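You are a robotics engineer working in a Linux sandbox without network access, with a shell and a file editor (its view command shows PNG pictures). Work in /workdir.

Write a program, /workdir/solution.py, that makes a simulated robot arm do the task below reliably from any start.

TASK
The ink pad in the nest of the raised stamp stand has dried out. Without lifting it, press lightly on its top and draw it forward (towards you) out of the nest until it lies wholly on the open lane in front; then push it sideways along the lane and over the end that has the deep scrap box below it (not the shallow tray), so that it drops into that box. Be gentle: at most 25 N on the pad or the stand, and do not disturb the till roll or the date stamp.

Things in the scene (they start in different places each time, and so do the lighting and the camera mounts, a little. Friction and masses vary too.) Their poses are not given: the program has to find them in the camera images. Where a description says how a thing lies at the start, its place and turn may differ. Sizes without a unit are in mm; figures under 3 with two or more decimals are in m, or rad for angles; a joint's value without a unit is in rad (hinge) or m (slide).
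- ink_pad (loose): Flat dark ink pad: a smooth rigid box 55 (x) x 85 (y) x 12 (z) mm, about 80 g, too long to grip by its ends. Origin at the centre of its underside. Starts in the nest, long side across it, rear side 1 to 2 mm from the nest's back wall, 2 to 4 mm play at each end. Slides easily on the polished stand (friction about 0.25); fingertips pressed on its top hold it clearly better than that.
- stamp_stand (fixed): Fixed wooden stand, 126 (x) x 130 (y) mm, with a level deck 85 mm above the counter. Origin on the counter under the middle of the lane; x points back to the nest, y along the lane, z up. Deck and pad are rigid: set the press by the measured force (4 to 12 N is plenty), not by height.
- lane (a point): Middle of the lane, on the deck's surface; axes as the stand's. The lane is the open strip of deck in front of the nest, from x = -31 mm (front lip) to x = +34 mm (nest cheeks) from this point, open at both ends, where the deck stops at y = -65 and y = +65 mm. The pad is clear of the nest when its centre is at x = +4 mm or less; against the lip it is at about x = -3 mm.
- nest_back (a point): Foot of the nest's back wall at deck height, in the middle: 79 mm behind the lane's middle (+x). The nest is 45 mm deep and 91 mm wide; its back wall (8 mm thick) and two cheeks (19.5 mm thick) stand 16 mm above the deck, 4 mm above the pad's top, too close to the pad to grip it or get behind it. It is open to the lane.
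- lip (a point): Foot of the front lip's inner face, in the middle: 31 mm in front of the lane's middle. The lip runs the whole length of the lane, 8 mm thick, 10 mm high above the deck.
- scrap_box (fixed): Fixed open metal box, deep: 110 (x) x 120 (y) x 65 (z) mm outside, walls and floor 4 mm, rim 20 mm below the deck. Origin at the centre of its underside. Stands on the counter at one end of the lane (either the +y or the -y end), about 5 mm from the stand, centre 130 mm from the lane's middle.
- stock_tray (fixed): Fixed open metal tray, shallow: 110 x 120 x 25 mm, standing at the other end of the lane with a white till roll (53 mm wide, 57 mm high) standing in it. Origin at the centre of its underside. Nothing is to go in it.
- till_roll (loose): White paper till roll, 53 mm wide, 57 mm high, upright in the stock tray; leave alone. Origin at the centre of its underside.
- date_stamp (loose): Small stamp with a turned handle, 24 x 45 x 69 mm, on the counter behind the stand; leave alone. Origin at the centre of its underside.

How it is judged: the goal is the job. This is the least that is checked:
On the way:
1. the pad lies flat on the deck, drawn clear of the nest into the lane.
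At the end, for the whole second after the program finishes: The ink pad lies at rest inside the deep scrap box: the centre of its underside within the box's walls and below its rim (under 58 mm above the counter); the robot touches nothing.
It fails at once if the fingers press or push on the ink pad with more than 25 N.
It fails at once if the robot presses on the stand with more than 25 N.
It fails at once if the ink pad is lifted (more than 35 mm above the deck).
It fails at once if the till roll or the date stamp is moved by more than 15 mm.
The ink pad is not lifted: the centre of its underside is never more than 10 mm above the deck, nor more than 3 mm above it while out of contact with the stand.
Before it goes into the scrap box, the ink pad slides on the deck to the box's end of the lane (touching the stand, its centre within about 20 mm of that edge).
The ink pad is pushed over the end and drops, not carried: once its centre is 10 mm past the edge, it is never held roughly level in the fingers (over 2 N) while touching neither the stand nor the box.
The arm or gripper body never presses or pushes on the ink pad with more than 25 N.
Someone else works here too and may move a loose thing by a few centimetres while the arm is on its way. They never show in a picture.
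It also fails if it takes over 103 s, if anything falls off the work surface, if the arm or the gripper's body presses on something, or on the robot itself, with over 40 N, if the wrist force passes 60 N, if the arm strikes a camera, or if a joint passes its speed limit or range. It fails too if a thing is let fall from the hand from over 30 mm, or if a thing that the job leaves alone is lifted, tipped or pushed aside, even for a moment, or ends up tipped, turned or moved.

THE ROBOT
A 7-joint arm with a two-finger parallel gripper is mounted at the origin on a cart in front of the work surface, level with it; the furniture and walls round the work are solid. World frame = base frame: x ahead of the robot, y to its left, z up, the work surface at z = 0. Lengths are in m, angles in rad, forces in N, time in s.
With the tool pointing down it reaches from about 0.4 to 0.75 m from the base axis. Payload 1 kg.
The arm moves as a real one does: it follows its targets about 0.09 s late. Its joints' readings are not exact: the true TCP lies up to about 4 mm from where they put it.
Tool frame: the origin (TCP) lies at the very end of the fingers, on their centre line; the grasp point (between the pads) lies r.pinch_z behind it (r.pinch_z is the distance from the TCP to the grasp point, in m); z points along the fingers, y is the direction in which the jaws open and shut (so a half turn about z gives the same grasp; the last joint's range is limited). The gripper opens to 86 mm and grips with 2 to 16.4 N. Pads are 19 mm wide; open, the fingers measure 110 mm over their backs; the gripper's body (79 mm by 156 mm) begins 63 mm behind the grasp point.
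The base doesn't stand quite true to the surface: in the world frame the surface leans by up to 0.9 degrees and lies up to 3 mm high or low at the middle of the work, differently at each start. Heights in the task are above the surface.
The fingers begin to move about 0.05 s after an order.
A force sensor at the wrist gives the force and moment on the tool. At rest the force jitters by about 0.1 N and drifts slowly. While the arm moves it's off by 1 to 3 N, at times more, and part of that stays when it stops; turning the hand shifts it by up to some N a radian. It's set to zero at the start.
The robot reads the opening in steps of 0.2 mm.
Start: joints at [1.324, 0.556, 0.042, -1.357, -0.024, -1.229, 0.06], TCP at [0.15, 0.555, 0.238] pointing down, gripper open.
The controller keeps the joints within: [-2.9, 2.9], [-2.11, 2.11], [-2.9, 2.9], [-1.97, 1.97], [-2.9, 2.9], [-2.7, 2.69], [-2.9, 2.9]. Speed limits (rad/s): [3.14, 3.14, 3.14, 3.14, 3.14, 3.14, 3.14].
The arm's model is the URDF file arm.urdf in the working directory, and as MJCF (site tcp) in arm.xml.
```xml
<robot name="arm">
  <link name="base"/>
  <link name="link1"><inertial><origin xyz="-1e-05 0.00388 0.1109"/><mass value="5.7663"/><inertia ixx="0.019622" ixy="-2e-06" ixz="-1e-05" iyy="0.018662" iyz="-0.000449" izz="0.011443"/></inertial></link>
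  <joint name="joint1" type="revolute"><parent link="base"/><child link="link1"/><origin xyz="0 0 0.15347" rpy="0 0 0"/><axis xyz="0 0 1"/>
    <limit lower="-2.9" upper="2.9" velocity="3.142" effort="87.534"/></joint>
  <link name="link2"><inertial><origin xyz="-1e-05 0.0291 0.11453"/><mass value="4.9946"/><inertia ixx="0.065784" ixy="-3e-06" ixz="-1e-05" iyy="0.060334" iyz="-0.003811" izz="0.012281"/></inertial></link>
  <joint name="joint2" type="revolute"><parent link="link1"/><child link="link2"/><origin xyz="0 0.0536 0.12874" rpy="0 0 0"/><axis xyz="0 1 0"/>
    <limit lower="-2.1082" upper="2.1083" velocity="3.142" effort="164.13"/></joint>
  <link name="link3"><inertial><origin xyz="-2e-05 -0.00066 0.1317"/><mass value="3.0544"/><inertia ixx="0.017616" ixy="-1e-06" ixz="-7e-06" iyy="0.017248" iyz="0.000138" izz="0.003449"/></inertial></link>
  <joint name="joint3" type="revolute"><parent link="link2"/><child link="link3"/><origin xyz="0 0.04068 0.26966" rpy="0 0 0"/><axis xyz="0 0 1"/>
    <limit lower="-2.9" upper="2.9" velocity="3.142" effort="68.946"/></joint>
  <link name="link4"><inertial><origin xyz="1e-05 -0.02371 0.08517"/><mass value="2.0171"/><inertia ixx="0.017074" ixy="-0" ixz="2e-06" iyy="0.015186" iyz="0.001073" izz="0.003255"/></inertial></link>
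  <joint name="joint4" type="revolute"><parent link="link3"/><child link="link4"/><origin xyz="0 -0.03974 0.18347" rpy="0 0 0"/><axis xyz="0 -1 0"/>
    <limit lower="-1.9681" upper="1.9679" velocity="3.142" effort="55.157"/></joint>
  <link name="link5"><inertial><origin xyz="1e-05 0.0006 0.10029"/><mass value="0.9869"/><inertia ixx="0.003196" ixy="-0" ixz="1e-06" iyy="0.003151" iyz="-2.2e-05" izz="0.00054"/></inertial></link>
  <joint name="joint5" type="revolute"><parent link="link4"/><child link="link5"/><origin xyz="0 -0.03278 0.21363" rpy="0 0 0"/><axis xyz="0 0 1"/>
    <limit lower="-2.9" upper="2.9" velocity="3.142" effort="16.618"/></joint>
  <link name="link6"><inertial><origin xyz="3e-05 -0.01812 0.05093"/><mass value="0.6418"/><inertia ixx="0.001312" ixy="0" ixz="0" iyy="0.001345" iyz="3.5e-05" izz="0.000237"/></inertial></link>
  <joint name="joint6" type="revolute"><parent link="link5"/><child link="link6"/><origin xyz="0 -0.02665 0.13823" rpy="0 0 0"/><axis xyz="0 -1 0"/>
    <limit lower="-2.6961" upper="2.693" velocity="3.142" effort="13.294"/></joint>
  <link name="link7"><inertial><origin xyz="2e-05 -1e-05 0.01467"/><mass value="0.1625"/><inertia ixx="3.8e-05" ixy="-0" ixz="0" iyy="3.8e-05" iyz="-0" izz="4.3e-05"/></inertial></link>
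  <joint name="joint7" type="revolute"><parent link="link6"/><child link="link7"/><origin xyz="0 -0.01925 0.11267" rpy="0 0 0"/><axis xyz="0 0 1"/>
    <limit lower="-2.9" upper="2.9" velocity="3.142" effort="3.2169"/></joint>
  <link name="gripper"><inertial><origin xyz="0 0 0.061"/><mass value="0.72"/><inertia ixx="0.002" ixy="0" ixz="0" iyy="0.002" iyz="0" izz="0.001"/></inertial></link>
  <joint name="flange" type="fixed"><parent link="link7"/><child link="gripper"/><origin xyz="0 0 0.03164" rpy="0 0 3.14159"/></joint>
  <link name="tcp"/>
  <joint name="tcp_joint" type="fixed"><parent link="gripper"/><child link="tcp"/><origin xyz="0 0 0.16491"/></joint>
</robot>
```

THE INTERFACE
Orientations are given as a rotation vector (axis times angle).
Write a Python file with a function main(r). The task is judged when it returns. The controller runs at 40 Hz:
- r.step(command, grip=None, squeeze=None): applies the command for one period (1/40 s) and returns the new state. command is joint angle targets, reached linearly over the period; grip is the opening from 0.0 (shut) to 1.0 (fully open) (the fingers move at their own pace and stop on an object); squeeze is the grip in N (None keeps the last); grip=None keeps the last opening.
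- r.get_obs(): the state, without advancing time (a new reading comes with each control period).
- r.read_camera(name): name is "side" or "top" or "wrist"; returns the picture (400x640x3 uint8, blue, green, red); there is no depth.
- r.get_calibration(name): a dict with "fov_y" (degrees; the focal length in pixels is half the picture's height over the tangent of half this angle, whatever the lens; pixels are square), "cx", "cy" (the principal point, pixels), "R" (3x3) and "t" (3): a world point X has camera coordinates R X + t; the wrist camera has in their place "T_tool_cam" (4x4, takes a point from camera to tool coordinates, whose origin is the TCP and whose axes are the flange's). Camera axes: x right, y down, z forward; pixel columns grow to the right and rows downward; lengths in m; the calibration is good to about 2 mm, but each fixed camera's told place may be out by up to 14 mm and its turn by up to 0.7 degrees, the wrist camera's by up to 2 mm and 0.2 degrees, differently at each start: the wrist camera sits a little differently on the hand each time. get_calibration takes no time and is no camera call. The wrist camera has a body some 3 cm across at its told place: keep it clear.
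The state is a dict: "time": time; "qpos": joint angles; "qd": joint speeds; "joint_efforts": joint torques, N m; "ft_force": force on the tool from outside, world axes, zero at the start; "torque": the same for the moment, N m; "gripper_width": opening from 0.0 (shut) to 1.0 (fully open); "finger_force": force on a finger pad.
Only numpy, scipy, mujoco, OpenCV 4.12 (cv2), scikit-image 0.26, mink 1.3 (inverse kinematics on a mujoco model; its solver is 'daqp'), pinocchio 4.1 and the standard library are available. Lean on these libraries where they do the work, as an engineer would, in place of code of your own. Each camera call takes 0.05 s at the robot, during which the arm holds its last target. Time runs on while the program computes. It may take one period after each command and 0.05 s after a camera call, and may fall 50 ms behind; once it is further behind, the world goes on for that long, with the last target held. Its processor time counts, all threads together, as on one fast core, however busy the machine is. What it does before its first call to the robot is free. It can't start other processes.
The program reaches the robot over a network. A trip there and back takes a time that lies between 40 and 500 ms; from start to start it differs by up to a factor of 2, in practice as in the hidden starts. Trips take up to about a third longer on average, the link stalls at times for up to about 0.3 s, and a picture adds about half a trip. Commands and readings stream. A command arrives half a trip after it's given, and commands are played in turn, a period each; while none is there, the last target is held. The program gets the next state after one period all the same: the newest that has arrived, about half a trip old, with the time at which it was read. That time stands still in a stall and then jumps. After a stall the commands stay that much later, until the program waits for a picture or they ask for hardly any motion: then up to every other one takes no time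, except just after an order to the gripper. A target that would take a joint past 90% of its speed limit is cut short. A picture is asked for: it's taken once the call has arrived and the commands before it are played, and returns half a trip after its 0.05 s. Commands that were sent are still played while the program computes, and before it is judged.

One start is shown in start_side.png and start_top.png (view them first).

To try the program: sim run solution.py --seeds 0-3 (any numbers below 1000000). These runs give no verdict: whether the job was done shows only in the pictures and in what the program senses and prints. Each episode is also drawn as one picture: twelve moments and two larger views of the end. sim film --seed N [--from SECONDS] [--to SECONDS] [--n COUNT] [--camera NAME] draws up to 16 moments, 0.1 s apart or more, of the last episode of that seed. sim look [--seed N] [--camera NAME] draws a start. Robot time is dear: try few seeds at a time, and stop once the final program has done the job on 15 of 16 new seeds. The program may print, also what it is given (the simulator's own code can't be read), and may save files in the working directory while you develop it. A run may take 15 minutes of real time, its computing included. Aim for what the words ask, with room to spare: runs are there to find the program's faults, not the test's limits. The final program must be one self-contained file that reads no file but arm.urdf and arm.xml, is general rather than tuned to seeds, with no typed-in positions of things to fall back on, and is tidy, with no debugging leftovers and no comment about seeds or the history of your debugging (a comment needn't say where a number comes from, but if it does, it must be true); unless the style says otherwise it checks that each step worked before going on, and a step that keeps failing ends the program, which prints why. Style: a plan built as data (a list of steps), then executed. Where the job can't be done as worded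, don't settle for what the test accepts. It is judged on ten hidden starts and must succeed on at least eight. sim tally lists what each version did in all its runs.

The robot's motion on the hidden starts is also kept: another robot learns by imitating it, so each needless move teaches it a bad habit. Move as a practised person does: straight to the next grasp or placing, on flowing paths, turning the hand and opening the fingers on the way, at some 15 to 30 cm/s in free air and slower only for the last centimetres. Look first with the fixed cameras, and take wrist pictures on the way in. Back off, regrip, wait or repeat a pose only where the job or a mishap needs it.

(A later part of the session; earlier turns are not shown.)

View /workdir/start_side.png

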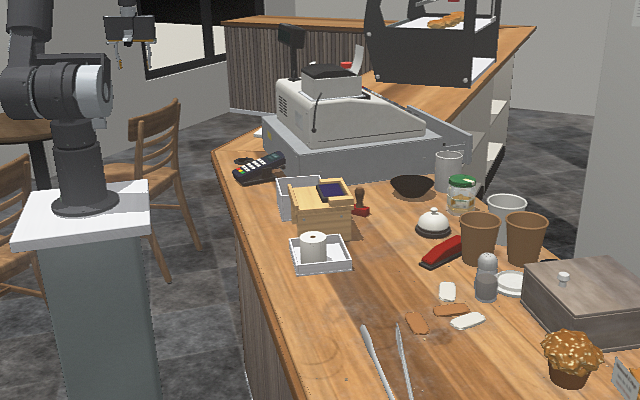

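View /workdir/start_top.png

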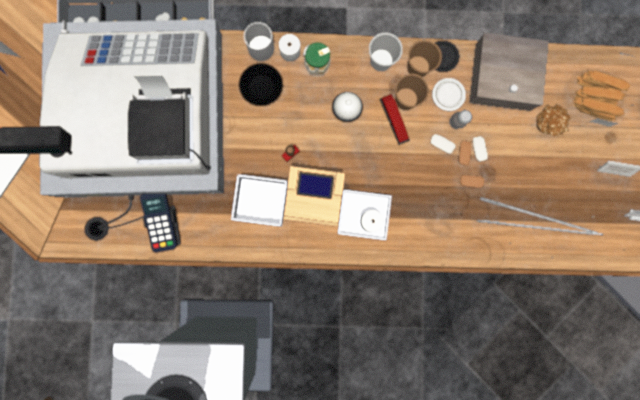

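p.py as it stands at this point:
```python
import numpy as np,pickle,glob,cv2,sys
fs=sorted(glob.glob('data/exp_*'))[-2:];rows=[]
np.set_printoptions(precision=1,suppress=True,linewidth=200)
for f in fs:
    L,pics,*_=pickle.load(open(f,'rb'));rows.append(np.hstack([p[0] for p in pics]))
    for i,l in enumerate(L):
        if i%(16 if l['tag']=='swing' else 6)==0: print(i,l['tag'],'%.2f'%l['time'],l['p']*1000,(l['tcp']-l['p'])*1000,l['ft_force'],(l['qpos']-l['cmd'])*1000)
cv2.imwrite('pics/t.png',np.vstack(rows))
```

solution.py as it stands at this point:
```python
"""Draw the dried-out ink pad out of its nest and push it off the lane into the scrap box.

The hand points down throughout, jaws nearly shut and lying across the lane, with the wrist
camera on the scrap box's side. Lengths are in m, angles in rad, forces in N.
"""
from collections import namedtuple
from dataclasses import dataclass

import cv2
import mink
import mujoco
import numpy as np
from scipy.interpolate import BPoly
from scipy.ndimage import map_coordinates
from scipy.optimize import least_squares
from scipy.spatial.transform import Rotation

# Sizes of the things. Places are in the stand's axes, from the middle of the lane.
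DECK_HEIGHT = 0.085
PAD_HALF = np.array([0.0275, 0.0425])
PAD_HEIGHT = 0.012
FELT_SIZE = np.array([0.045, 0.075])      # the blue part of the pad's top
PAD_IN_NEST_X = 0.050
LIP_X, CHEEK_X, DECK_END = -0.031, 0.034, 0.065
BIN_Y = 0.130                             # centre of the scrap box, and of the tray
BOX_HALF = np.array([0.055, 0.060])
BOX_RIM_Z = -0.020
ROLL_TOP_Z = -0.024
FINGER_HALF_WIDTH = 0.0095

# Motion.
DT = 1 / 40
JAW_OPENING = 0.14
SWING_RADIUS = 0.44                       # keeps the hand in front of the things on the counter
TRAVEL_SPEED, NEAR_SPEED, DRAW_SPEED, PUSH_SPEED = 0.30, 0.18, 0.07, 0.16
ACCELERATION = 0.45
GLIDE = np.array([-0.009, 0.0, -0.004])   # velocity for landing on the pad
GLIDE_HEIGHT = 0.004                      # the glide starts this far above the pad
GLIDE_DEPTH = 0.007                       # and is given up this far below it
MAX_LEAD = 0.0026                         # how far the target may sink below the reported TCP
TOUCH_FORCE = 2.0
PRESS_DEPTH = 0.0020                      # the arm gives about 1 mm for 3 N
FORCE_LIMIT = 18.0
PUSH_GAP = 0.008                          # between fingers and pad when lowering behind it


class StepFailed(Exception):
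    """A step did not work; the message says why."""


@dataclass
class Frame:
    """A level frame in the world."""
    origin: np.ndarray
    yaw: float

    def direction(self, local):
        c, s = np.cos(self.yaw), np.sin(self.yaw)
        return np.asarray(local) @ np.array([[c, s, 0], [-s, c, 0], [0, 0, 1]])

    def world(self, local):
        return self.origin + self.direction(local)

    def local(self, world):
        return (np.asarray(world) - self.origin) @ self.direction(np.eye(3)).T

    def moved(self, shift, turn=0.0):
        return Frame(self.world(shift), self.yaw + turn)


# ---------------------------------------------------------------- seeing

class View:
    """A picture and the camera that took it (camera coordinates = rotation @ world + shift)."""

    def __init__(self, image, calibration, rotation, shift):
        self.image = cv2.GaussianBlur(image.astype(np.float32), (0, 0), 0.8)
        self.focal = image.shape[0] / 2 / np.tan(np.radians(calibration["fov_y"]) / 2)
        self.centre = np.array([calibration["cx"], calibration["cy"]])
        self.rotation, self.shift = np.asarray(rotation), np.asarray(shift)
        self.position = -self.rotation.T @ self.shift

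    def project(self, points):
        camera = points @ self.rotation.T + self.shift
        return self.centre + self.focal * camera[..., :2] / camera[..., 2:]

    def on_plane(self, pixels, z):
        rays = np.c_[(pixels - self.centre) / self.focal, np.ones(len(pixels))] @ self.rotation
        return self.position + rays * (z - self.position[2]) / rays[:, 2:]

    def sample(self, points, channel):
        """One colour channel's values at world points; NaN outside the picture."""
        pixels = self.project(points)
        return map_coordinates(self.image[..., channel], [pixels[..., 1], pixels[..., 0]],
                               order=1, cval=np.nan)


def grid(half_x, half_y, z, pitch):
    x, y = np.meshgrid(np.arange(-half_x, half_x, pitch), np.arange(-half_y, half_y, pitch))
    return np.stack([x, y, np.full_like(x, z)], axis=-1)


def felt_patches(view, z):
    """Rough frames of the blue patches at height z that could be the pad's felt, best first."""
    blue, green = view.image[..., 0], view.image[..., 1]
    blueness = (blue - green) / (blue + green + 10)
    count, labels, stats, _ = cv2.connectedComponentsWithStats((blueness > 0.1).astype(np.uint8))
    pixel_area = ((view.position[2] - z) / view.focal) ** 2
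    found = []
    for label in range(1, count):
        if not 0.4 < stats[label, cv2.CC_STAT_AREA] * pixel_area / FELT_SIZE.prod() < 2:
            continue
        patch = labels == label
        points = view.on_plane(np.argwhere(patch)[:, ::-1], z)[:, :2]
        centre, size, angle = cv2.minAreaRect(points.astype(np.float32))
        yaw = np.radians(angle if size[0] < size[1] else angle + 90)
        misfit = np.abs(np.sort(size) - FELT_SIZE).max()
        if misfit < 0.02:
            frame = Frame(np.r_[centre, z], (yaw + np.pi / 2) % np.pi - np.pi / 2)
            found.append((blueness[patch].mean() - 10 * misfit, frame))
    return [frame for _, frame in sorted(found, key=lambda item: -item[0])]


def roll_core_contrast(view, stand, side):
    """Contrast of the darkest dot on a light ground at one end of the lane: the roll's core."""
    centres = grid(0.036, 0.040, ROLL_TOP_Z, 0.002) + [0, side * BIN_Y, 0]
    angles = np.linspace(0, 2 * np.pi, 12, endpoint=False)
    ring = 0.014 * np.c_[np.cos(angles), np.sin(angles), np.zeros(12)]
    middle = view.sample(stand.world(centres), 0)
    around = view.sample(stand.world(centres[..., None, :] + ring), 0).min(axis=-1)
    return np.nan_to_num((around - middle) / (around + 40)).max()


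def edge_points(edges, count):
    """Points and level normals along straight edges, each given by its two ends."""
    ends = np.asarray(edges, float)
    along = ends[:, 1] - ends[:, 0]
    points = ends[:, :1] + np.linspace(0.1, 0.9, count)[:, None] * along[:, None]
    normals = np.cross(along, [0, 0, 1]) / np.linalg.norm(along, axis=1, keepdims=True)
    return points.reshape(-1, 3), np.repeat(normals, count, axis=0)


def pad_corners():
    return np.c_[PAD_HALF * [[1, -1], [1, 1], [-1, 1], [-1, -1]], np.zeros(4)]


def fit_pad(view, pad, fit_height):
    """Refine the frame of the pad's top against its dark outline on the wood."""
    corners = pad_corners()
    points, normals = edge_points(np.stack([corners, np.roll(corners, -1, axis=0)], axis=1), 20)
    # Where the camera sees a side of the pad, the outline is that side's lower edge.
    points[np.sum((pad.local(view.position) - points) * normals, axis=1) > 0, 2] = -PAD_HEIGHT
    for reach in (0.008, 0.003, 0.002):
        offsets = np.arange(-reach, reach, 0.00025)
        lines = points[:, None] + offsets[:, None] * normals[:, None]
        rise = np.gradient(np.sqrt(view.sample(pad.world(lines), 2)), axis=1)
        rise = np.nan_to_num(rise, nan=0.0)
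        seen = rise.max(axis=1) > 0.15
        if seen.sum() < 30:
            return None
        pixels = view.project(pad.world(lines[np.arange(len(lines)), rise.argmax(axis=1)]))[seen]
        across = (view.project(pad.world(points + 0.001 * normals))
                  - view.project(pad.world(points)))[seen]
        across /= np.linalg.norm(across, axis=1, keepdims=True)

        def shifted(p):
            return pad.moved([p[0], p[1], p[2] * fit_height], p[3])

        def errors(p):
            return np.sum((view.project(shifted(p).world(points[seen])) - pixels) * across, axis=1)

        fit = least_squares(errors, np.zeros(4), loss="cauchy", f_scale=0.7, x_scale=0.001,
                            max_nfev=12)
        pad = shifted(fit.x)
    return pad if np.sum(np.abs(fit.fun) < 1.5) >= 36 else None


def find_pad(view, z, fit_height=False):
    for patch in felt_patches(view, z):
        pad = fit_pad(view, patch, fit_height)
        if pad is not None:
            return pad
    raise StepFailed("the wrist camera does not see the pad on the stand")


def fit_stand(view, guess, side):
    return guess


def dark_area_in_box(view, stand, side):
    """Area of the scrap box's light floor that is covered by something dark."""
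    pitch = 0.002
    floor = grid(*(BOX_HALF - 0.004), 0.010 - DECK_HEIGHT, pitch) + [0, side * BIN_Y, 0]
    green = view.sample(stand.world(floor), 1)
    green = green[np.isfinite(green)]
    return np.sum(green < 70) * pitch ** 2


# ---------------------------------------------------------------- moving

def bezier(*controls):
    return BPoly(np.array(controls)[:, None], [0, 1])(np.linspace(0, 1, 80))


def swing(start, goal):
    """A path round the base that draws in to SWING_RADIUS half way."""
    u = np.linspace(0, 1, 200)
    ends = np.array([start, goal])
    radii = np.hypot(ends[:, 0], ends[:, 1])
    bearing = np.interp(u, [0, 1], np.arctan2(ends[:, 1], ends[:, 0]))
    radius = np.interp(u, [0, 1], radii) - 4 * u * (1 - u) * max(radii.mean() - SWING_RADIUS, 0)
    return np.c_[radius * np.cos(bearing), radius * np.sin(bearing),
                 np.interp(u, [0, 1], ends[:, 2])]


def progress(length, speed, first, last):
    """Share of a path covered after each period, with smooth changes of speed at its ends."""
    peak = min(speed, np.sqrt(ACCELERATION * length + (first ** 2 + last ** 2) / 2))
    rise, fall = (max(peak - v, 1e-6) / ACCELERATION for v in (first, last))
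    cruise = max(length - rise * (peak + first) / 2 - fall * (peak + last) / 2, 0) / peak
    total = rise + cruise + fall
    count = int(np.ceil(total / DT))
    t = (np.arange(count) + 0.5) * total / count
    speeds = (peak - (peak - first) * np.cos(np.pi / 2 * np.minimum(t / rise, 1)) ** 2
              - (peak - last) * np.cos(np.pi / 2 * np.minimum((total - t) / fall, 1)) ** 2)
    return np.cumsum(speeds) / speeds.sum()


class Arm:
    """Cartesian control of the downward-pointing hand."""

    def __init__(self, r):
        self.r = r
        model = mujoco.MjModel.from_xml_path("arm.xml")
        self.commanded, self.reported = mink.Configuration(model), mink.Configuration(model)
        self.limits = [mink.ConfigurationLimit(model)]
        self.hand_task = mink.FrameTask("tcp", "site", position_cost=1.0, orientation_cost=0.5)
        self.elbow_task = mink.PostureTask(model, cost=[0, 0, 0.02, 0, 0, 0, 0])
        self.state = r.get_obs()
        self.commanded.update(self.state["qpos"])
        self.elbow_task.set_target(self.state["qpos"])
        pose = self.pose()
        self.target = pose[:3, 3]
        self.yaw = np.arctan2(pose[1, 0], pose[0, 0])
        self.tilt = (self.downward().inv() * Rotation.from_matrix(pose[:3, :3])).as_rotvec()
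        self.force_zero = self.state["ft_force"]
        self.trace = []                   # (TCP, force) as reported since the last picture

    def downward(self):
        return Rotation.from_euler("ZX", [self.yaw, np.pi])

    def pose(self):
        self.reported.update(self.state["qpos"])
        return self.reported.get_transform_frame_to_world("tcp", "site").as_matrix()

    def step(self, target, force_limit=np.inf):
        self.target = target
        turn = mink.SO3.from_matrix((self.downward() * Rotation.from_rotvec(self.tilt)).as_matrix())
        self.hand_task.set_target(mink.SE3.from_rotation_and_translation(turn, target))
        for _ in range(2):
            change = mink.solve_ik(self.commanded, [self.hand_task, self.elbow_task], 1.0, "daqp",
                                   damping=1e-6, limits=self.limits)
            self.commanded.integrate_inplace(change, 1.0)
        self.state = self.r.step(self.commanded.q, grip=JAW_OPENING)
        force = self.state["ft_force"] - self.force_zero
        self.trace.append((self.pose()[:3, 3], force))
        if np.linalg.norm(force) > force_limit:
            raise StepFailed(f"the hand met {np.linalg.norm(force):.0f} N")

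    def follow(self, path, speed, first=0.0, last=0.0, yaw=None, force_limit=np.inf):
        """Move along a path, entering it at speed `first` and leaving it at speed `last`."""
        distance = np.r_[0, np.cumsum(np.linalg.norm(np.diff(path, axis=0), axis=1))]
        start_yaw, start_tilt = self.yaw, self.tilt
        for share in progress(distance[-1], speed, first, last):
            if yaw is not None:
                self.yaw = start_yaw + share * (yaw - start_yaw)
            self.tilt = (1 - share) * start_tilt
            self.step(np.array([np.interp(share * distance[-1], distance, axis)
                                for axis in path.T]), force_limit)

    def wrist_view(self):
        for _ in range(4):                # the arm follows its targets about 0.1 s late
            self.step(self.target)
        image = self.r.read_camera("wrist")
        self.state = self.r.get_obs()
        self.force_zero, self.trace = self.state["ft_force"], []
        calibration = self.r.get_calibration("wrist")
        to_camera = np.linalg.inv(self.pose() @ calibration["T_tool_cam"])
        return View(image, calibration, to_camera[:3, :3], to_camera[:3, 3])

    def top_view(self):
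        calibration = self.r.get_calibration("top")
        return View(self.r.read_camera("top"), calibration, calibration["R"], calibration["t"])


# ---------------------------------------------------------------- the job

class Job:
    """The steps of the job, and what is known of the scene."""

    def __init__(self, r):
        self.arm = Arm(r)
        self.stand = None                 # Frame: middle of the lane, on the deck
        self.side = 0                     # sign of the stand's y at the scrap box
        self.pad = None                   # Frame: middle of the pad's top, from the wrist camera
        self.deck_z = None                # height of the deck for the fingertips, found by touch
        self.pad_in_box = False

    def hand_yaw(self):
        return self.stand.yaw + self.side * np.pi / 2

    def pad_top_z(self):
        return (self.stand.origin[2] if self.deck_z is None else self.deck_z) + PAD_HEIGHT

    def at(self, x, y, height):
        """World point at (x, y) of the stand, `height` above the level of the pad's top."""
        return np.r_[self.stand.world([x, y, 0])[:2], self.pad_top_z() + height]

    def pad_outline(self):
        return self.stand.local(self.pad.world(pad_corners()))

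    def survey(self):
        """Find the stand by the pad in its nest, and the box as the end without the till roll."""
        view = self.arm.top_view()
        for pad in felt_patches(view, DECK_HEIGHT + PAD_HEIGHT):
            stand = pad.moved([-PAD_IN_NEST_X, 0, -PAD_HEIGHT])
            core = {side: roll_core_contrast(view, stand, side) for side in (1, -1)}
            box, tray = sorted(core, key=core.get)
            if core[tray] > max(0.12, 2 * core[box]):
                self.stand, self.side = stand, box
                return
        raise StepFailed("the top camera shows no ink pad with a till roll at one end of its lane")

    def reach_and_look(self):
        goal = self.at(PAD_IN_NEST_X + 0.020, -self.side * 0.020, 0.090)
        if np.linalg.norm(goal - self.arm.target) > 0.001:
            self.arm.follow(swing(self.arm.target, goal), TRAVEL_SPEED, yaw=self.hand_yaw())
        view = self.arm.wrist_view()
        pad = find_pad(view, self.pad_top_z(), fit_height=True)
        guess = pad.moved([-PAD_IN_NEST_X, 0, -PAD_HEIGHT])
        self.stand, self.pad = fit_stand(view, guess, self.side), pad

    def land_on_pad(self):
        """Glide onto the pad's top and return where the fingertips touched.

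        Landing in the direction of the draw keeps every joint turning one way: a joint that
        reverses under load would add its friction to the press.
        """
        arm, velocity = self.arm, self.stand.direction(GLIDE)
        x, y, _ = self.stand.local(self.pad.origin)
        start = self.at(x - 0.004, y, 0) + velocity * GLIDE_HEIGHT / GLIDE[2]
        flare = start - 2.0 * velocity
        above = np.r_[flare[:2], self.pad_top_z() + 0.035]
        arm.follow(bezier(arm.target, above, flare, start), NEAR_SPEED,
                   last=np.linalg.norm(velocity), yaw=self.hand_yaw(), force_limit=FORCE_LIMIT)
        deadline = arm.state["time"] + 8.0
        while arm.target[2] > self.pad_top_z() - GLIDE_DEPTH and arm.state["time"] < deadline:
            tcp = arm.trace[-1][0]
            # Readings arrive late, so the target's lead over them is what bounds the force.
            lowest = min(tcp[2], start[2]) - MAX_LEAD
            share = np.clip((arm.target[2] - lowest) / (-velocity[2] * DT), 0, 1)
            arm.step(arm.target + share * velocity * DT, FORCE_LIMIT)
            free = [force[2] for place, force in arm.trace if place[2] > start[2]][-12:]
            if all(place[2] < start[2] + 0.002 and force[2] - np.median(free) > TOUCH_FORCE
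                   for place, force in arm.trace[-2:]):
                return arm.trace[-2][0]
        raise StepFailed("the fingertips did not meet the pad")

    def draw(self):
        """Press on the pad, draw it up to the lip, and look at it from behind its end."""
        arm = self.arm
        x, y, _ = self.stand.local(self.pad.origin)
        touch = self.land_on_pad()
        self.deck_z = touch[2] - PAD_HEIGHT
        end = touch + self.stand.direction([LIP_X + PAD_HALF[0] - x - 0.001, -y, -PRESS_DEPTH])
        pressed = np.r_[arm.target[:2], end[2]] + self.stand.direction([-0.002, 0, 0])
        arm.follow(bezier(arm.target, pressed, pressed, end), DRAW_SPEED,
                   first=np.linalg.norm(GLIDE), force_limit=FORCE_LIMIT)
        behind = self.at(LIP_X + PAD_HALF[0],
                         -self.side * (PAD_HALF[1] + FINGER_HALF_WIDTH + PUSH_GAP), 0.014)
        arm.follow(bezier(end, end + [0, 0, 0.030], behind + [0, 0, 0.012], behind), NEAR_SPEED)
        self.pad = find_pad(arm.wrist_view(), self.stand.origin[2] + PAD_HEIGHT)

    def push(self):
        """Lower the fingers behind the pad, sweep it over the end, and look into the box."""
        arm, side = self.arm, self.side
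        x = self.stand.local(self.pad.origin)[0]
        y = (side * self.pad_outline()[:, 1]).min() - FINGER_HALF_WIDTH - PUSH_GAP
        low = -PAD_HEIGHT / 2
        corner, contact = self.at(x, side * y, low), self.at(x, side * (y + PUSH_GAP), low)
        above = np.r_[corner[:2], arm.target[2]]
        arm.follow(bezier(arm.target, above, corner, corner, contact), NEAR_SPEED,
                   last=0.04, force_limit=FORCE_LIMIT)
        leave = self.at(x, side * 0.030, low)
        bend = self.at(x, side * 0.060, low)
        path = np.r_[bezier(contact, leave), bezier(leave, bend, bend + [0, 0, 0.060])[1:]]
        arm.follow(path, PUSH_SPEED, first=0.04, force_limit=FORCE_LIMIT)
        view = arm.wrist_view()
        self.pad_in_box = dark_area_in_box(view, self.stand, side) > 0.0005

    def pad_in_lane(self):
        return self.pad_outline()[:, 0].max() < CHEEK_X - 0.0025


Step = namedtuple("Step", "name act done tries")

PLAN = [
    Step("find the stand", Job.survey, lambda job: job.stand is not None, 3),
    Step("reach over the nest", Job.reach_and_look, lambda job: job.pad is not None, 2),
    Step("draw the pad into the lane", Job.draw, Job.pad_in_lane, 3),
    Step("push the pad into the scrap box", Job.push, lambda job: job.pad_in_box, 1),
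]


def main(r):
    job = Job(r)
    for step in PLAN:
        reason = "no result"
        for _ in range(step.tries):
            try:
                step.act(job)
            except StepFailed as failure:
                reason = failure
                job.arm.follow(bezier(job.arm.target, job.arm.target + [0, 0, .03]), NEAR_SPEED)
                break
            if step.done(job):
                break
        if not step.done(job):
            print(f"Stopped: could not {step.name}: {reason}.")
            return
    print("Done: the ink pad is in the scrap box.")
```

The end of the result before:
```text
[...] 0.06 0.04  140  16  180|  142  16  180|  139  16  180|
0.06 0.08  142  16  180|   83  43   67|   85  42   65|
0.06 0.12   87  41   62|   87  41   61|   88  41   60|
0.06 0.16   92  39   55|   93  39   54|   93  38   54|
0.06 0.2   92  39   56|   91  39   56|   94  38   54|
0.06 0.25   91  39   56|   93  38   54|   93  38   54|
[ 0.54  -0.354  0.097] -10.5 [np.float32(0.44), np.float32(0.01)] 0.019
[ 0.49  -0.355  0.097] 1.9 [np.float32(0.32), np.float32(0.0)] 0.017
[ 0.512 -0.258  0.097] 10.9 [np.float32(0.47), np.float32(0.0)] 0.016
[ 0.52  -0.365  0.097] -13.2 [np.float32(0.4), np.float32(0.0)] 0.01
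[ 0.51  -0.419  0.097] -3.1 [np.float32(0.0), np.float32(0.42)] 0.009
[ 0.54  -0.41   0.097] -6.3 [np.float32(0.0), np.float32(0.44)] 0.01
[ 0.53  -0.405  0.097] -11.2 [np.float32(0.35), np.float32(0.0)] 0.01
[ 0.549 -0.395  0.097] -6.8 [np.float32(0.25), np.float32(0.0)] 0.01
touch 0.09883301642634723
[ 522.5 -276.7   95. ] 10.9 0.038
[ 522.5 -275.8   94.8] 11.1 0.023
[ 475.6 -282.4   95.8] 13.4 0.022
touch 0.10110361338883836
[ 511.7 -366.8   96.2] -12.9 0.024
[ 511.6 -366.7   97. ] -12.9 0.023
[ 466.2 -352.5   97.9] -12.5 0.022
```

```bash
cd /workdir; python - <<'E'
s=open('solution.py').read()
s=s.replace("0.30, 0.18, 0.07, 0.16","0.30, 0.18, 0.07, 0.12")
s=s.replace("(self.stand.origin[2] if self.deck_z","(self.stand.origin[2] + 0.004 if self.deck_z")
a=s.index("        leave = self.at(x, side * 0.030");b=s.index("        view = arm.wrist_view()\n        self.pad_in_box")
s=s[:a]+'''        leave = self.at(x, side * 0.028, low)
        arm.follow(bezier(contact, leave), PUSH_SPEED, first=0.04, force_limit=FORCE_LIMIT)
        arm.follow(bezier(leave, leave + [0, 0, 0.050], self.at(x, side * 0.050, 0.060)), NEAR_SPEED)
'''+s[b:]
open('solution.py','w').write(s)
E
cat > hook.py <<'E'

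import pickle, time as _t
_main=main; LOG=[]; VIEWS=[]; JOB=[]
def _wrap():
    os_=Arm.step
    def step(self,target,force_limit=np.inf):
        try: os_(self,target,force_limit)
        finally: LOG.append(dict(t=self.state['time'],p=target.copy(),tcp=self.trace[-1][0],f=self.trace[-1][1],q=self.state['qpos'],tag=TAG[0]))
    Arm.step=step
    oi=View.__init__
    def init(self,*a): VIEWS.append((a,len(LOG))); oi(self,*a)
    View.__init__=init
    ol=Job.land_on_pad
    def land(self):
        z=self.pad.origin[2];TAG[0]='land';t=ol(self);TAG[0]='draw';print('touch-vis z %.1f'%((t[2]-z)*1e3),'on pad',(self.pad.local(t)*1e3).round(1));return t
    Job.land_on_pad=land
    for i,s in enumerate(PLAN):
        def act(job,s=s):
            TAG[0]=s.name[:4];JOB[:]=[job];n=len(LOG)
            try: s.act(job)
            finally:
                if job.pad is not None:
                    F=np.array([l['f'] for l in LOG[n:]])
                    print(s.name[:5],'t=%.1f'%job.arm.state['time'],'side',job.side,'stand',(job.stand.origin*1e3).round(),'%.1f'%np.degrees(job.stand.yaw),'pad',(job.stand.local(job.pad.origin)*1e3).round(1),'%.1f'%np.degrees(job.pad.yaw-job.stand.yaw),'Fmax',np.abs(F).max(0).round(1) if len(F) else '')
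        PLAN[i]=s._replace(act=act)
TAG=['']
def main(r):
    _wrap()
    try: _main(r)
    finally:
        j=JOB[0];pickle.dump(dict(log=LOG,views=VIEWS,side=j.side,stand=(j.stand.origin,j.stand.yaw),deck=j.deck_z),open('data/run_%d.pkl'%int(_t.time()*1000),'wb'))
E
cat > go.sh <<'E'
cat solution.py hook.py > dbg.py; sim run dbg.py --seeds $1
E
cat > show.py <<'E'
import numpy as np,pickle,glob,cv2,sys,solution as S
np.set_printoptions(precision=1,suppress=True,linewidth=200)
fs=sorted(glob.glob('data/run_*'))[-int(sys.argv[1]):];rows=[]
for k,f in enumerate(fs):
    d=pickle.load(open(f,'rb'));ims=[v[0][0] for v in d['views'][1:]][:3];ims+=[np.zeros_like(ims[0])]*(3-len(ims));rows.append(np.hstack(ims))
    st=S.Frame(*d['stand'])
    if len(sys.argv)>2 and k<int(sys.argv[2]):
      for i,l in enumerate(d['log']):
        if l['tag']!='reac' and i%4==0: print(i,l['tag'],'%.2f'%l['t'],st.local(l['p'])*1e3,st.local(l['tcp'])*1e3,st.local(st.origin+l['f']))
im=np.vstack(rows)
if len(rows)>4:
    if len(rows)%2: rows.append(rows[0]*0)
    h=len(rows)//2;im=cv2.resize(np.hstack([np.vstack(rows[:h]),np.vstack(rows[h:])]),None,fx=.5,fy=.5,interpolation=cv2.INTER_AREA)
cv2.imwrite('pics/t.png',im)
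E
sh go.sh 2-5; python show.py 4 2
```

View /workdir/pics/t.png

```text
seed 2: stopped at 3.59 s: joint 7 passed its speed limit (3.59 s)
  peaks (forces smoothed over 0.04 s; joint_speed as a share of its limit): {'wrist_N': 28.94, 'joint_speed': 1.52}
seed 3: ran (12.85 s)
  peaks (forces smoothed over 0.04 s; joint_speed as a share of its limit): {'wrist_N': 5.62, 'joint_speed': 0.22}
  printed:
    reach t=5.0 side -1 stand [ 438. -349.   78.] 1.4 pad [50. -0. 12.] 0.0 Fmax [1.9 3.1 1.6]
    touch-vis z 5.5 on pad [ 5.9 -0.5  5.5]
    draw  t=8.7 side -1 stand [ 438. -349.   78.] 1.4 pad [-0.1 -1.8 12. ] 0.4 Fmax [ 2.5  1.6 14.6]
    push  t=11.4 side -1 stand [ 438. -349.   78.] 1.4 pad [-0.1 -1.8 12. ] 0.4 Fmax [1.1 1.7 2. ]
    Done: the ink pad is in the scrap box.
seed 4: ran (14.44 s)
  peaks (forces smoothed over 0.04 s; joint_speed as a share of its limit): {'wrist_N': 7.25, 'joint_speed': 0.6}
  printed:
    reach t=5.8 side -1 stand [ 491. -405.   84.] -11.0 pad [50.  0. 12.] 0.0 Fmax [5.3 9.4 1.9]
    touch-vis z 5.8 on pad [ 9.3 -1.3  5.8]
    draw  t=9.8 side -1 stand [ 491. -405.   84.] -11.0 pad [-1.8 -0.2 12. ] -2.4 Fmax [2.6 1.5 6.3]
    push  t=12.9 side -1 stand [ 491. -405.   84.] -11.0 pad [-1.8 -0.2 12. ] -2.4 Fmax [1.  1.6 1.4]
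    Done: the ink pad is in the scrap box.
seed 5: ran (13.2 s)
  peaks (forces smoothed over 0.04 s; joint_speed as a share of its limit): {'wrist_N': 15.8, 'joint_speed': 0.34}
  printed:
    reach t=5.4 side 1 stand [ 491. -408.   79.] -5.9 pad [50.  0. 12.] 0.0 Fmax [18.   3.3  4.4]
    touch-vis z 6.5 on pad [9.6 1.7 6.5]
    draw  t=9.0 side 1 stand [ 491. -408.   79.] -5.9 pad [-1.9  0.9 12. ] -0.0 Fmax [ 3.7  1.8 11.7]
    push  t=11.7 side 1 stand [ 491. -408.   79.] -5.9 pad [-1.9  0.9 12. ] -0.0 Fmax [1.  1.4 1.3]
    Done: the ink pad is in the scrap box.
seed 2 drawn, picture: /workdir/pics/film_14_2.png
seed 3 drawn, picture: /workdir/pics/film_14_3.png
seed 4 drawn, picture: /workdir/pics/film_14_4.png
seed 5 drawn, picture: /workdir/pics/film_14_5.png
4 run
Traceback (most recent call last):
  File "/workdir/show.py", line 5, in <module>
    d=pickle.load(open(f,'rb'));ims=[v[0][0] for v in d['views'][1:]][:3];ims+=[np.zeros_like(ims[0])]*(3-len(ims));rows.append(np.hstack(ims))
                                                                                              ~~~^^^
IndexError: list index out of range
```

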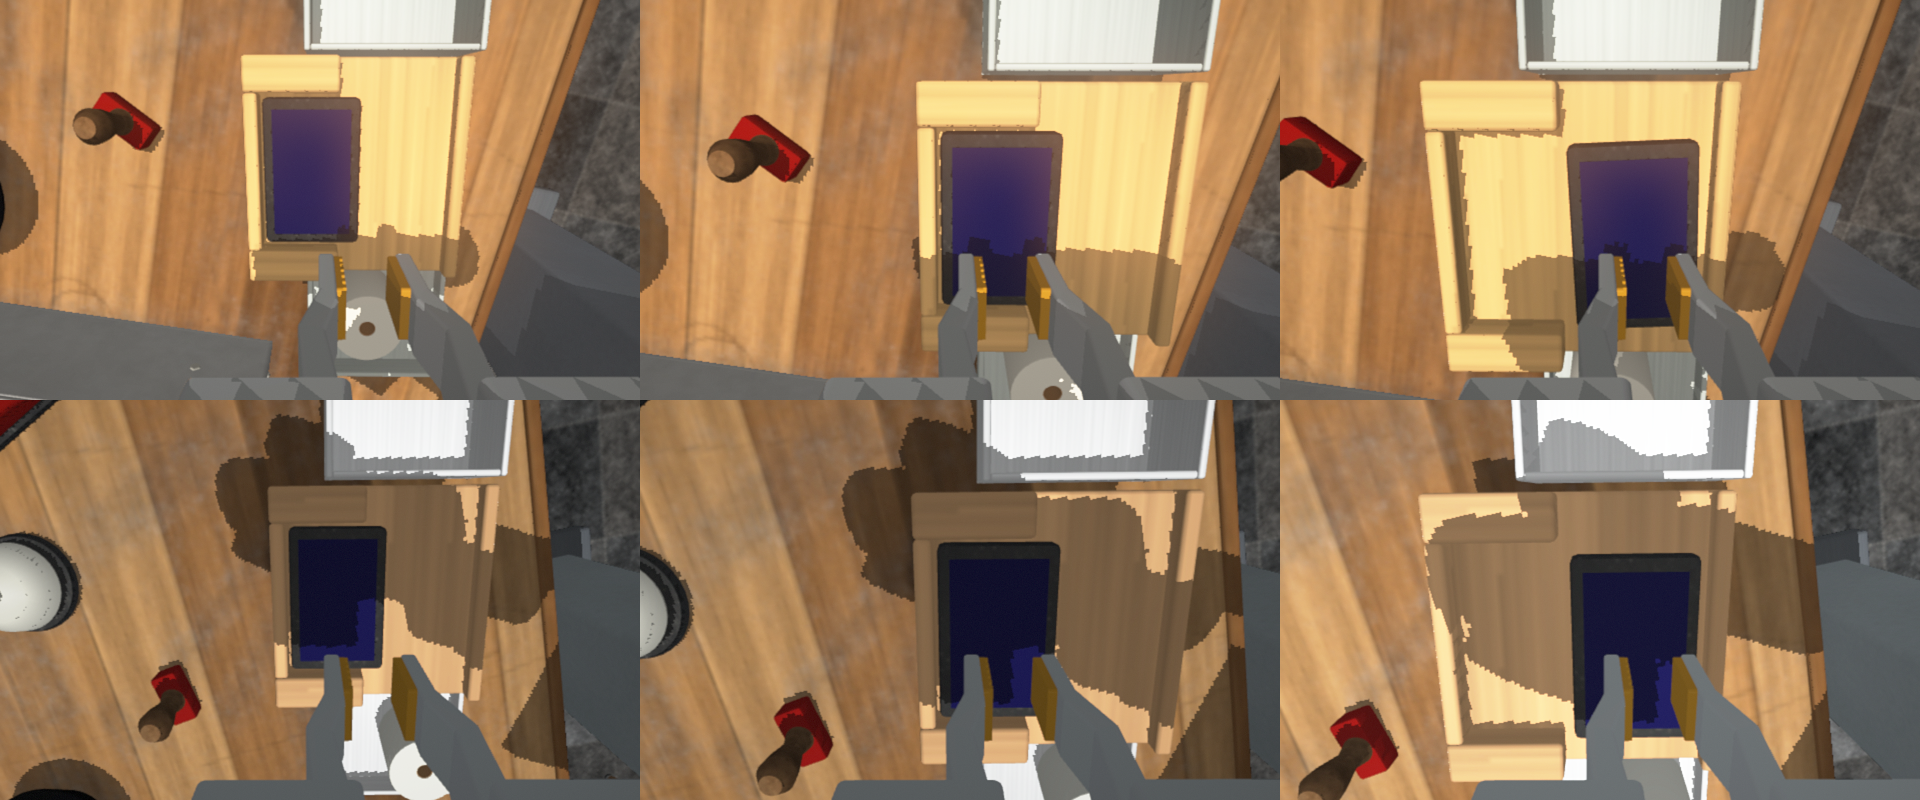

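```bash
cd /workdir; sim film --seed 2 --from 2.4 --to 3.6 --n 12; ls data/run*; python - <<'E'
import pickle,glob,numpy as np
np.set_printoptions(precision=2,suppress=True,linewidth=200)
for f in sorted(glob.glob('data/run_*')):
    d=pickle.load(open(f,'rb'));L=[l for l in d['log'] if l['tag']=='reac'];print(f,d['side'],len(L))
    for l in L[60::5] if len(L)>140 else L[70::2]: print('%.2f'%l['t'],l['tcp']*1e3,l['f'],l['q'])
E
```

View /workdir/pics/film_14_2.png

```text
picture: /workdir/pics/part_0_2.png
data/run_1799216479159.pkl
data/run_1799216488986.pkl
data/run_1799216489652.pkl
data/run_1799216490051.pkl
data/run_1799216479159.pkl -1 126
2.10 [338.94 289.89 216.56] [-0.28 -0.29  0.47] [ 0.72  0.33  0.04 -1.8  -0.01 -1.03  0.46]
2.15 [346.33 276.89 215.94] [-1.01 -0.65  0.56] [ 0.69  0.32  0.04 -1.8  -0.01 -1.03  0.47]
2.19 [352.43 266.03 215.4 ] [-0.88  0.46  0.92] [ 0.66  0.32  0.04 -1.81 -0.01 -1.02  0.48]
2.24 [359.71 252.95 214.75] [-1.43 -0.23  1.1 ] [ 0.63  0.32  0.04 -1.82 -0.01 -1.02  0.49]
2.29 [366.88 239.87 214.1 ] [ 0.36 -0.99  0.34] [ 0.6   0.31  0.04 -1.82 -0.01 -1.02  0.5 ]
2.35 [374.19 226.46 213.33] [-1.15  0.43  1.04] [ 0.56  0.31  0.04 -1.83 -0.01 -1.01  0.52]
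2.39 [379.82 216.51 212.81] [-2.34  0.7   0.94] [ 0.53  0.31  0.04 -1.83 -0.01 -1.01  0.53]
2.44 [387.31 202.76 212.31] [-1.84 -0.64  0.89] [ 0.5   0.31  0.04 -1.83 -0.01 -1.01  0.54]
2.48 [393.27 191.33 212.14] [-1.28 -1.    0.93] [ 0.47  0.31  0.04 -1.83 -0.01 -1.01  0.55]
2.54 [401.2  176.5  212.37] [-0.92 -0.11  1.6 ] [ 0.43  0.31  0.04 -1.83 -0.01 -1.    0.56]
2.59 [407.2  162.99 212.22] [-1.07  0.15  1.64] [ 0.4   0.31  0.04 -1.83 -0.01 -1.    0.57]
2.64 [412.57 148.91 211.09] [-1.86 -1.05  0.56] [ 0.36  0.32  0.04 -1.83 -0.01 -1.    0.59]
2.69 [418.78 135.67 209.92] [-2.06 -0.61  0.11] [ 0.33  0.32  0.04 -1.83 -0.01 -1.    0.6 ]
2.74 [425.74 122.81 209.35] [-1.1   0.47  0.15] [ 0.3   0.33  0.04 -1.82 -0.01 -1.    0.61]
2.79 [432.85 109.74 208.82] [-1.51 -0.28 -0.73] [ 0.26  0.33  0.04 -1.81 -0.01 -1.    0.62]
2.83 [438.7   98.81 208.2 ] [-2.26  0.34  0.05] [ 0.24  0.34  0.04 -1.8  -0.01 -1.    0.64]
2.88 [445.73  85.81 207.49] [-2.39  0.39  0.6 ] [ 0.21  0.35  0.04 -1.79 -0.01 -1.    0.65]
2.95 [454.41  68.2  206.64] [-1.76 -0.53  1.3 ] [ 0.16  0.36  0.04 -1.78 -0.01 -1.01  0.67]
2.99 [459.65  57.07 206.06] [-1.25 -0.64  1.23] [ 0.14  0.37  0.04 -1.77 -0.01 -1.01  0.68]
3.03 [464.9   45.95 205.5 ] [-1.3  -0.23  1.59] [ 0.11  0.37  0.04 -1.76 -0.01 -1.01  0.69]
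3.09 [472.07  30.3  204.73] [-1.55  0.58  0.97] [ 0.08  0.39  0.04 -1.74 -0.01 -1.02  0.71]
3.13 [477.14  18.9  204.23] [-1.42 -0.07  1.45] [ 0.05  0.4   0.04 -1.73 -0.01 -1.02  0.73]
3.20 [484.94   0.56 203.4 ] [-2.26 -0.39  1.31] [ 0.01  0.41  0.04 -1.71 -0.01 -1.02  0.75]
3.24 [489.67 -10.9  202.89] [-1.62 -0.91  0.54] [-0.01  0.42  0.04 -1.69 -0.01 -1.03  0.76]
3.27 [493.36 -20.09 202.47] [-1.84  0.18  0.04] [-0.03  0.43  0.04 -1.68 -0.01 -1.03  0.78]
3.35 [501.39 -40.93 201.58] [-1.23 -0.61  1.64] [-0.07  0.45  0.04 -1.66 -0.01 -1.04  0.8 ]
3.39 [505.67 -52.6  201.1 ] [-2.1  -0.01  1.68] [-0.09  0.46  0.04 -1.64 -0.01 -1.05  0.82]
3.43 [505.93 -63.86 200.24] [-11.15   2.37   3.34] [-0.11  0.47  0.04 -1.62 -0.01 -1.06  0.83]
data/run_1799216488986.pkl -1 163
1.88 [295.93 380.82 230.37] [ 0.01 -1.17 -1.4 ] [ 0.93  0.37  0.04 -1.68 -0.02 -1.08  0.33]
2.01 [315.72 349.1  228.66] [-0.14  0.14 -0.05] [ 0.85  0.35  0.04 -1.72 -0.02 -1.07  0.36]
2.12 [332.04 321.14 227.09] [-0.65 -0.84  0.51] [ 0.79  0.33  0.04 -1.75 -0.02 -1.05  0.39]
2.27 [353.43 281.75 224.8 ] [ 1.19 -0.53 -0.17] [ 0.69  0.32  0.04 -1.78 -0.02 -1.04  0.42]
2.38 [369.25 250.69 222.97] [-0.49 -0.22  0.85] [ 0.62  0.31  0.04 -1.8  -0.02 -1.02  0.45]
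2.51 [385.46 217.04 220.93] [-0.43 -1.39 -0.2 ] [ 0.53  0.3   0.04 -1.82 -0.02 -1.02  0.47]
2.63 [400.95 183.08 218.88] [ 1.34 -0.76 -1.48] [ 0.45  0.3   0.04 -1.82 -0.02 -1.01  0.49]
2.75 [414.99 151.16 218.56] [ 0.69 -1.23  0.1 ] [ 0.37  0.3   0.04 -1.83 -0.02 -1.    0.52]
2.88 [426.93 116.06 216.89] [ 0.14 -1.97 -0.68] [ 0.29  0.31  0.04 -1.83 -0.02 -1.    0.54]
3.01 [440.02  78.99 214.02] [-0.63 -1.5  -0.08] [ 0.2   0.32  0.04 -1.82 -0.02 -1.    0.57]
3.12 [451.37  49.06 212.25] [-1.55 -0.9  -0.29] [ 0.13  0.33  0.04 -1.8  -0.02 -1.    0.59]
3.24 [463.67  14.18 210.28] [ 0.21 -2.21 -0.33] [ 0.05  0.36  0.04 -1.77 -0.02 -1.    0.62]
3.39 [476.27 -28.27 207.93] [-0.95 -2.46 -0.36] [-0.04  0.38  0.04 -1.74 -0.02 -1.01  0.66]
3.51 [484.96 -61.79 206.19] [-0.85 -1.09  0.7 ] [-0.11  0.41  0.04 -1.7  -0.02 -1.02  0.69]
3.63 [492.99 -98.12 204.43] [ 0.04 -1.79 -0.25] [-0.18  0.44  0.04 -1.66 -0.02 -1.03  0.73]
3.77 [ 499.98 -137.17  202.58] [-0.19 -1.38  0.87] [-0.25  0.47  0.04 -1.62 -0.02 -1.05  0.77]
3.88 [ 504.74 -171.54  201.02] [-0.96 -1.14 -0.08] [-0.31  0.5   0.04 -1.57 -0.02 -1.06  0.81]
4.00 [ 508.11 -206.12  199.51] [-0.6  -2.45  0.47] [-0.37  0.53  0.04 -1.52 -0.02 -1.08  0.85]
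4.13 [ 510.3  -245.72  197.79] [-0.28 -1.62 -0.62] [-0.44  0.57  0.04 -1.46 -0.02 -1.11  0.9 ]
4.26 [ 510.38 -281.06  196.16] [-0.46 -2.41 -0.22] [-0.49  0.6   0.04 -1.4  -0.02 -1.13  0.94]
4.39 [ 509.3  -310.29  194.67] [-1.3  -2.29 -0.09] [-0.53  0.63  0.04 -1.35 -0.02 -1.15  0.98]
data/run_1799216489652.pkl 1 177
1.91 [289.33 374.41 224.07] [0.67 0.03 0.79] [ 0.93  0.37  0.04 -1.71 -0.02 -1.07 -0.35]
2.03 [308.55 342.58 222.67] [1.17 0.24 1.49] [ 0.86  0.35  0.04 -1.75 -0.02 -1.06 -0.43]
2.16 [327.32 310.13 221.21] [0.37 0.17 1.19] [ 0.78  0.33  0.04 -1.78 -0.02 -1.04 -0.52]
2.27 [344.3  279.6  219.76] [-0.28 -0.    0.36] [ 0.71  0.31  0.04 -1.81 -0.02 -1.03 -0.6 ]
2.41 [363.24 244.61 217.98] [-0.83 -1.06  0.43] [ 0.62  0.3   0.04 -1.83 -0.02 -1.02 -0.69]
2.52 [379.62 213.87 216.39] [ 0.11 -0.49  0.34] [ 0.54  0.3   0.04 -1.83 -0.02 -1.01 -0.77]
2.66 [398.18 178.61 215.68] [0.41 0.47 0.91] [ 0.45  0.3   0.04 -1.84 -0.02 -1.   -0.87]
2.78 [412.53 144.52 214.38] [0.3  0.03 1.09] [ 0.36  0.31  0.04 -1.84 -0.02 -1.   -0.96]
2.90 [427.96 113.68 212.52] [ 0.59 -0.18  0.53] [ 0.28  0.32  0.04 -1.82 -0.02 -1.   -1.04]
3.03 [445.55  79.9  210.68] [ 0.85 -0.54  0.38] [ 0.2   0.34  0.04 -1.8  -0.02 -1.   -1.13]
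3.16 [461.33  47.39 209.24] [ 0.18 -1.54  1.32] [ 0.12  0.36  0.04 -1.77 -0.02 -1.01 -1.21]
3.28 [476.41  14.09 207.5 ] [-0.36  0.31  1.78] [ 0.05  0.39  0.04 -1.74 -0.02 -1.02 -1.29]
3.41 [490.65 -20.88 206.01] [-1.12 -0.06  0.73] [-0.02  0.42  0.04 -1.69 -0.02 -1.03 -1.37]
3.52 [498.13 -50.29 204.13] [-7.35  2.41  1.38] [-0.08  0.44  0.04 -1.66 -0.02 -1.05 -1.44]
3.66 [514.4  -90.16 201.44] [1.8  1.36 1.33] [-0.16  0.48  0.04 -1.6  -0.02 -1.06 -1.52]
3.78 [ 526.54 -126.72  201.91] [ 0.98 -0.24  0.2 ] [-0.22  0.52  0.04 -1.54 -0.02 -1.08 -1.59]
3.91 [ 535.46 -162.61  200.31] [ 0.27  0.29 -0.04] [-0.28  0.56  0.04 -1.48 -0.03 -1.11 -1.65]
4.03 [ 537.81 -188.07  198.65] [-2.54  0.65  0.66] [-0.32  0.58  0.04 -1.43 -0.03 -1.13 -1.7 ]
4.16 [ 547.74 -219.66  198.55] [-0.62  0.1   0.21] [-0.37  0.62  0.04 -1.37 -0.03 -1.15 -1.75]
4.28 [ 551.8  -255.92  196.73] [-0.47  0.44  0.65] [-0.42  0.66  0.04 -1.3  -0.03 -1.18 -1.81]
4.41 [ 556.49 -294.57  195.43] [0.52 0.36 1.23] [-0.47  0.71  0.04 -1.21 -0.03 -1.22 -1.87]
4.53 [ 558.58 -332.17  194.12] [-0.9  -0.16  0.68] [-0.52  0.76  0.04 -1.12 -0.03 -1.26 -1.93]
4.66 [ 559.22 -368.4   192.71] [ 0.74 -0.24  0.29] [-0.57  0.8   0.04 -1.03 -0.03 -1.31 -1.98]
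4.78 [ 558.01 -399.22  191.21] [-1.21 -1.06  0.61] [-0.61  0.85  0.04 -0.95 -0.03 -1.35 -2.02]
data/run_1799216490051.pkl -1 171
2.08 [252.03 434.41 233.84] [0.34 1.57 0.81] [ 1.06  0.41  0.04 -1.62 -0.02 -1.11  0.27]
2.21 [274.75 401.45 232.22] [-1.    1.74  0.77] [ 0.99  0.38  0.04 -1.67 -0.02 -1.09  0.31]
2.34 [296.34 367.78 230.48] [-0.41  1.83 -0.18] [ 0.91  0.35  0.04 -1.71 -0.02 -1.07  0.35]
2.48 [316.96 333.5  228.63] [-0.15  1.33  0.39] [ 0.83  0.33  0.04 -1.75 -0.02 -1.05  0.39]
2.60 [335.55 300.95 226.77] [-0.87  1.83 -0.08] [ 0.75  0.31  0.04 -1.78 -0.01 -1.04  0.42]
2.73 [353.64 268.08 224.85] [-0.18  2.83  0.07] [ 0.67  0.3   0.04 -1.81 -0.01 -1.03  0.44]
2.85 [371.29 235.   222.83] [ 0.13  3.   -0.16] [ 0.59  0.29  0.04 -1.82 -0.01 -1.02  0.47]
2.98 [388.65 201.82 220.82] [ 0.14  4.53 -0.7 ] [ 0.5   0.29  0.04 -1.83 -0.01 -1.01  0.5 ]
3.10 [405.74 168.44 220.83] [0.07 3.39 0.05] [ 0.41  0.29  0.04 -1.83 -0.01 -1.01  0.52]
3.23 [419.15 133.96 217.87] [ 1.01  3.7  -0.57] [ 0.33  0.3   0.04 -1.83 -0.01 -1.    0.54]
3.35 [435.92 100.88 216.  ] [1.64 4.23 0.46] [ 0.25  0.32  0.04 -1.81 -0.01 -1.    0.57]
3.46 [450.51  72.1  214.25] [ 2.17  2.89 -0.64] [ 0.18  0.34  0.04 -1.79 -0.01 -1.    0.6 ]
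3.56 [462.68  45.17 212.68] [1.5  3.68 0.44] [ 0.11  0.35  0.04 -1.77 -0.01 -1.01  0.62]
3.72 [481.05   2.04 210.29] [2.27 4.19 0.98] [ 0.02  0.39  0.04 -1.72 -0.01 -1.02  0.67]
3.85 [495.34 -35.28 208.45] [1.26 3.73 0.52] [-0.06  0.42  0.04 -1.68 -0.02 -1.03  0.71]
3.96 [505.94 -65.81 206.96] [ 1.54  3.31 -0.9 ] [-0.11  0.45  0.04 -1.64 -0.02 -1.05  0.74]
3.97 [506.72 -68.18 206.85] [ 1.78  2.94 -0.84] [-0.12  0.45  0.04 -1.63 -0.02 -1.05  0.75]
4.22 [ 527.58 -142.5   203.96] [2.19 3.89 0.04] [-0.25  0.52  0.04 -1.52 -0.02 -1.09  0.84]
4.35 [ 535.74 -178.75  201.54] [ 3.99  1.97 -0.72] [-0.31  0.56  0.04 -1.46 -0.02 -1.11  0.89]
4.47 [ 534.91 -184.68  200.01] [ 2.05  3.37 -0.49] [-0.32  0.57  0.04 -1.45 -0.02 -1.12  0.89]
4.60 [ 545.1  -199.3   200.82] [ 4.61  5.22 -0.32] [-0.34  0.59  0.05 -1.41 -0.02 -1.14  0.93]
4.72 [ 546.89 -239.24  197.75] [ 3.38  2.55 -0.79] [-0.4   0.63  0.04 -1.34 -0.03 -1.16  0.98]
4.83 [ 552.39 -271.01  196.21] [4.55 4.31 1.31] [-0.44  0.67  0.05 -1.27 -0.03 -1.19  1.03]
```

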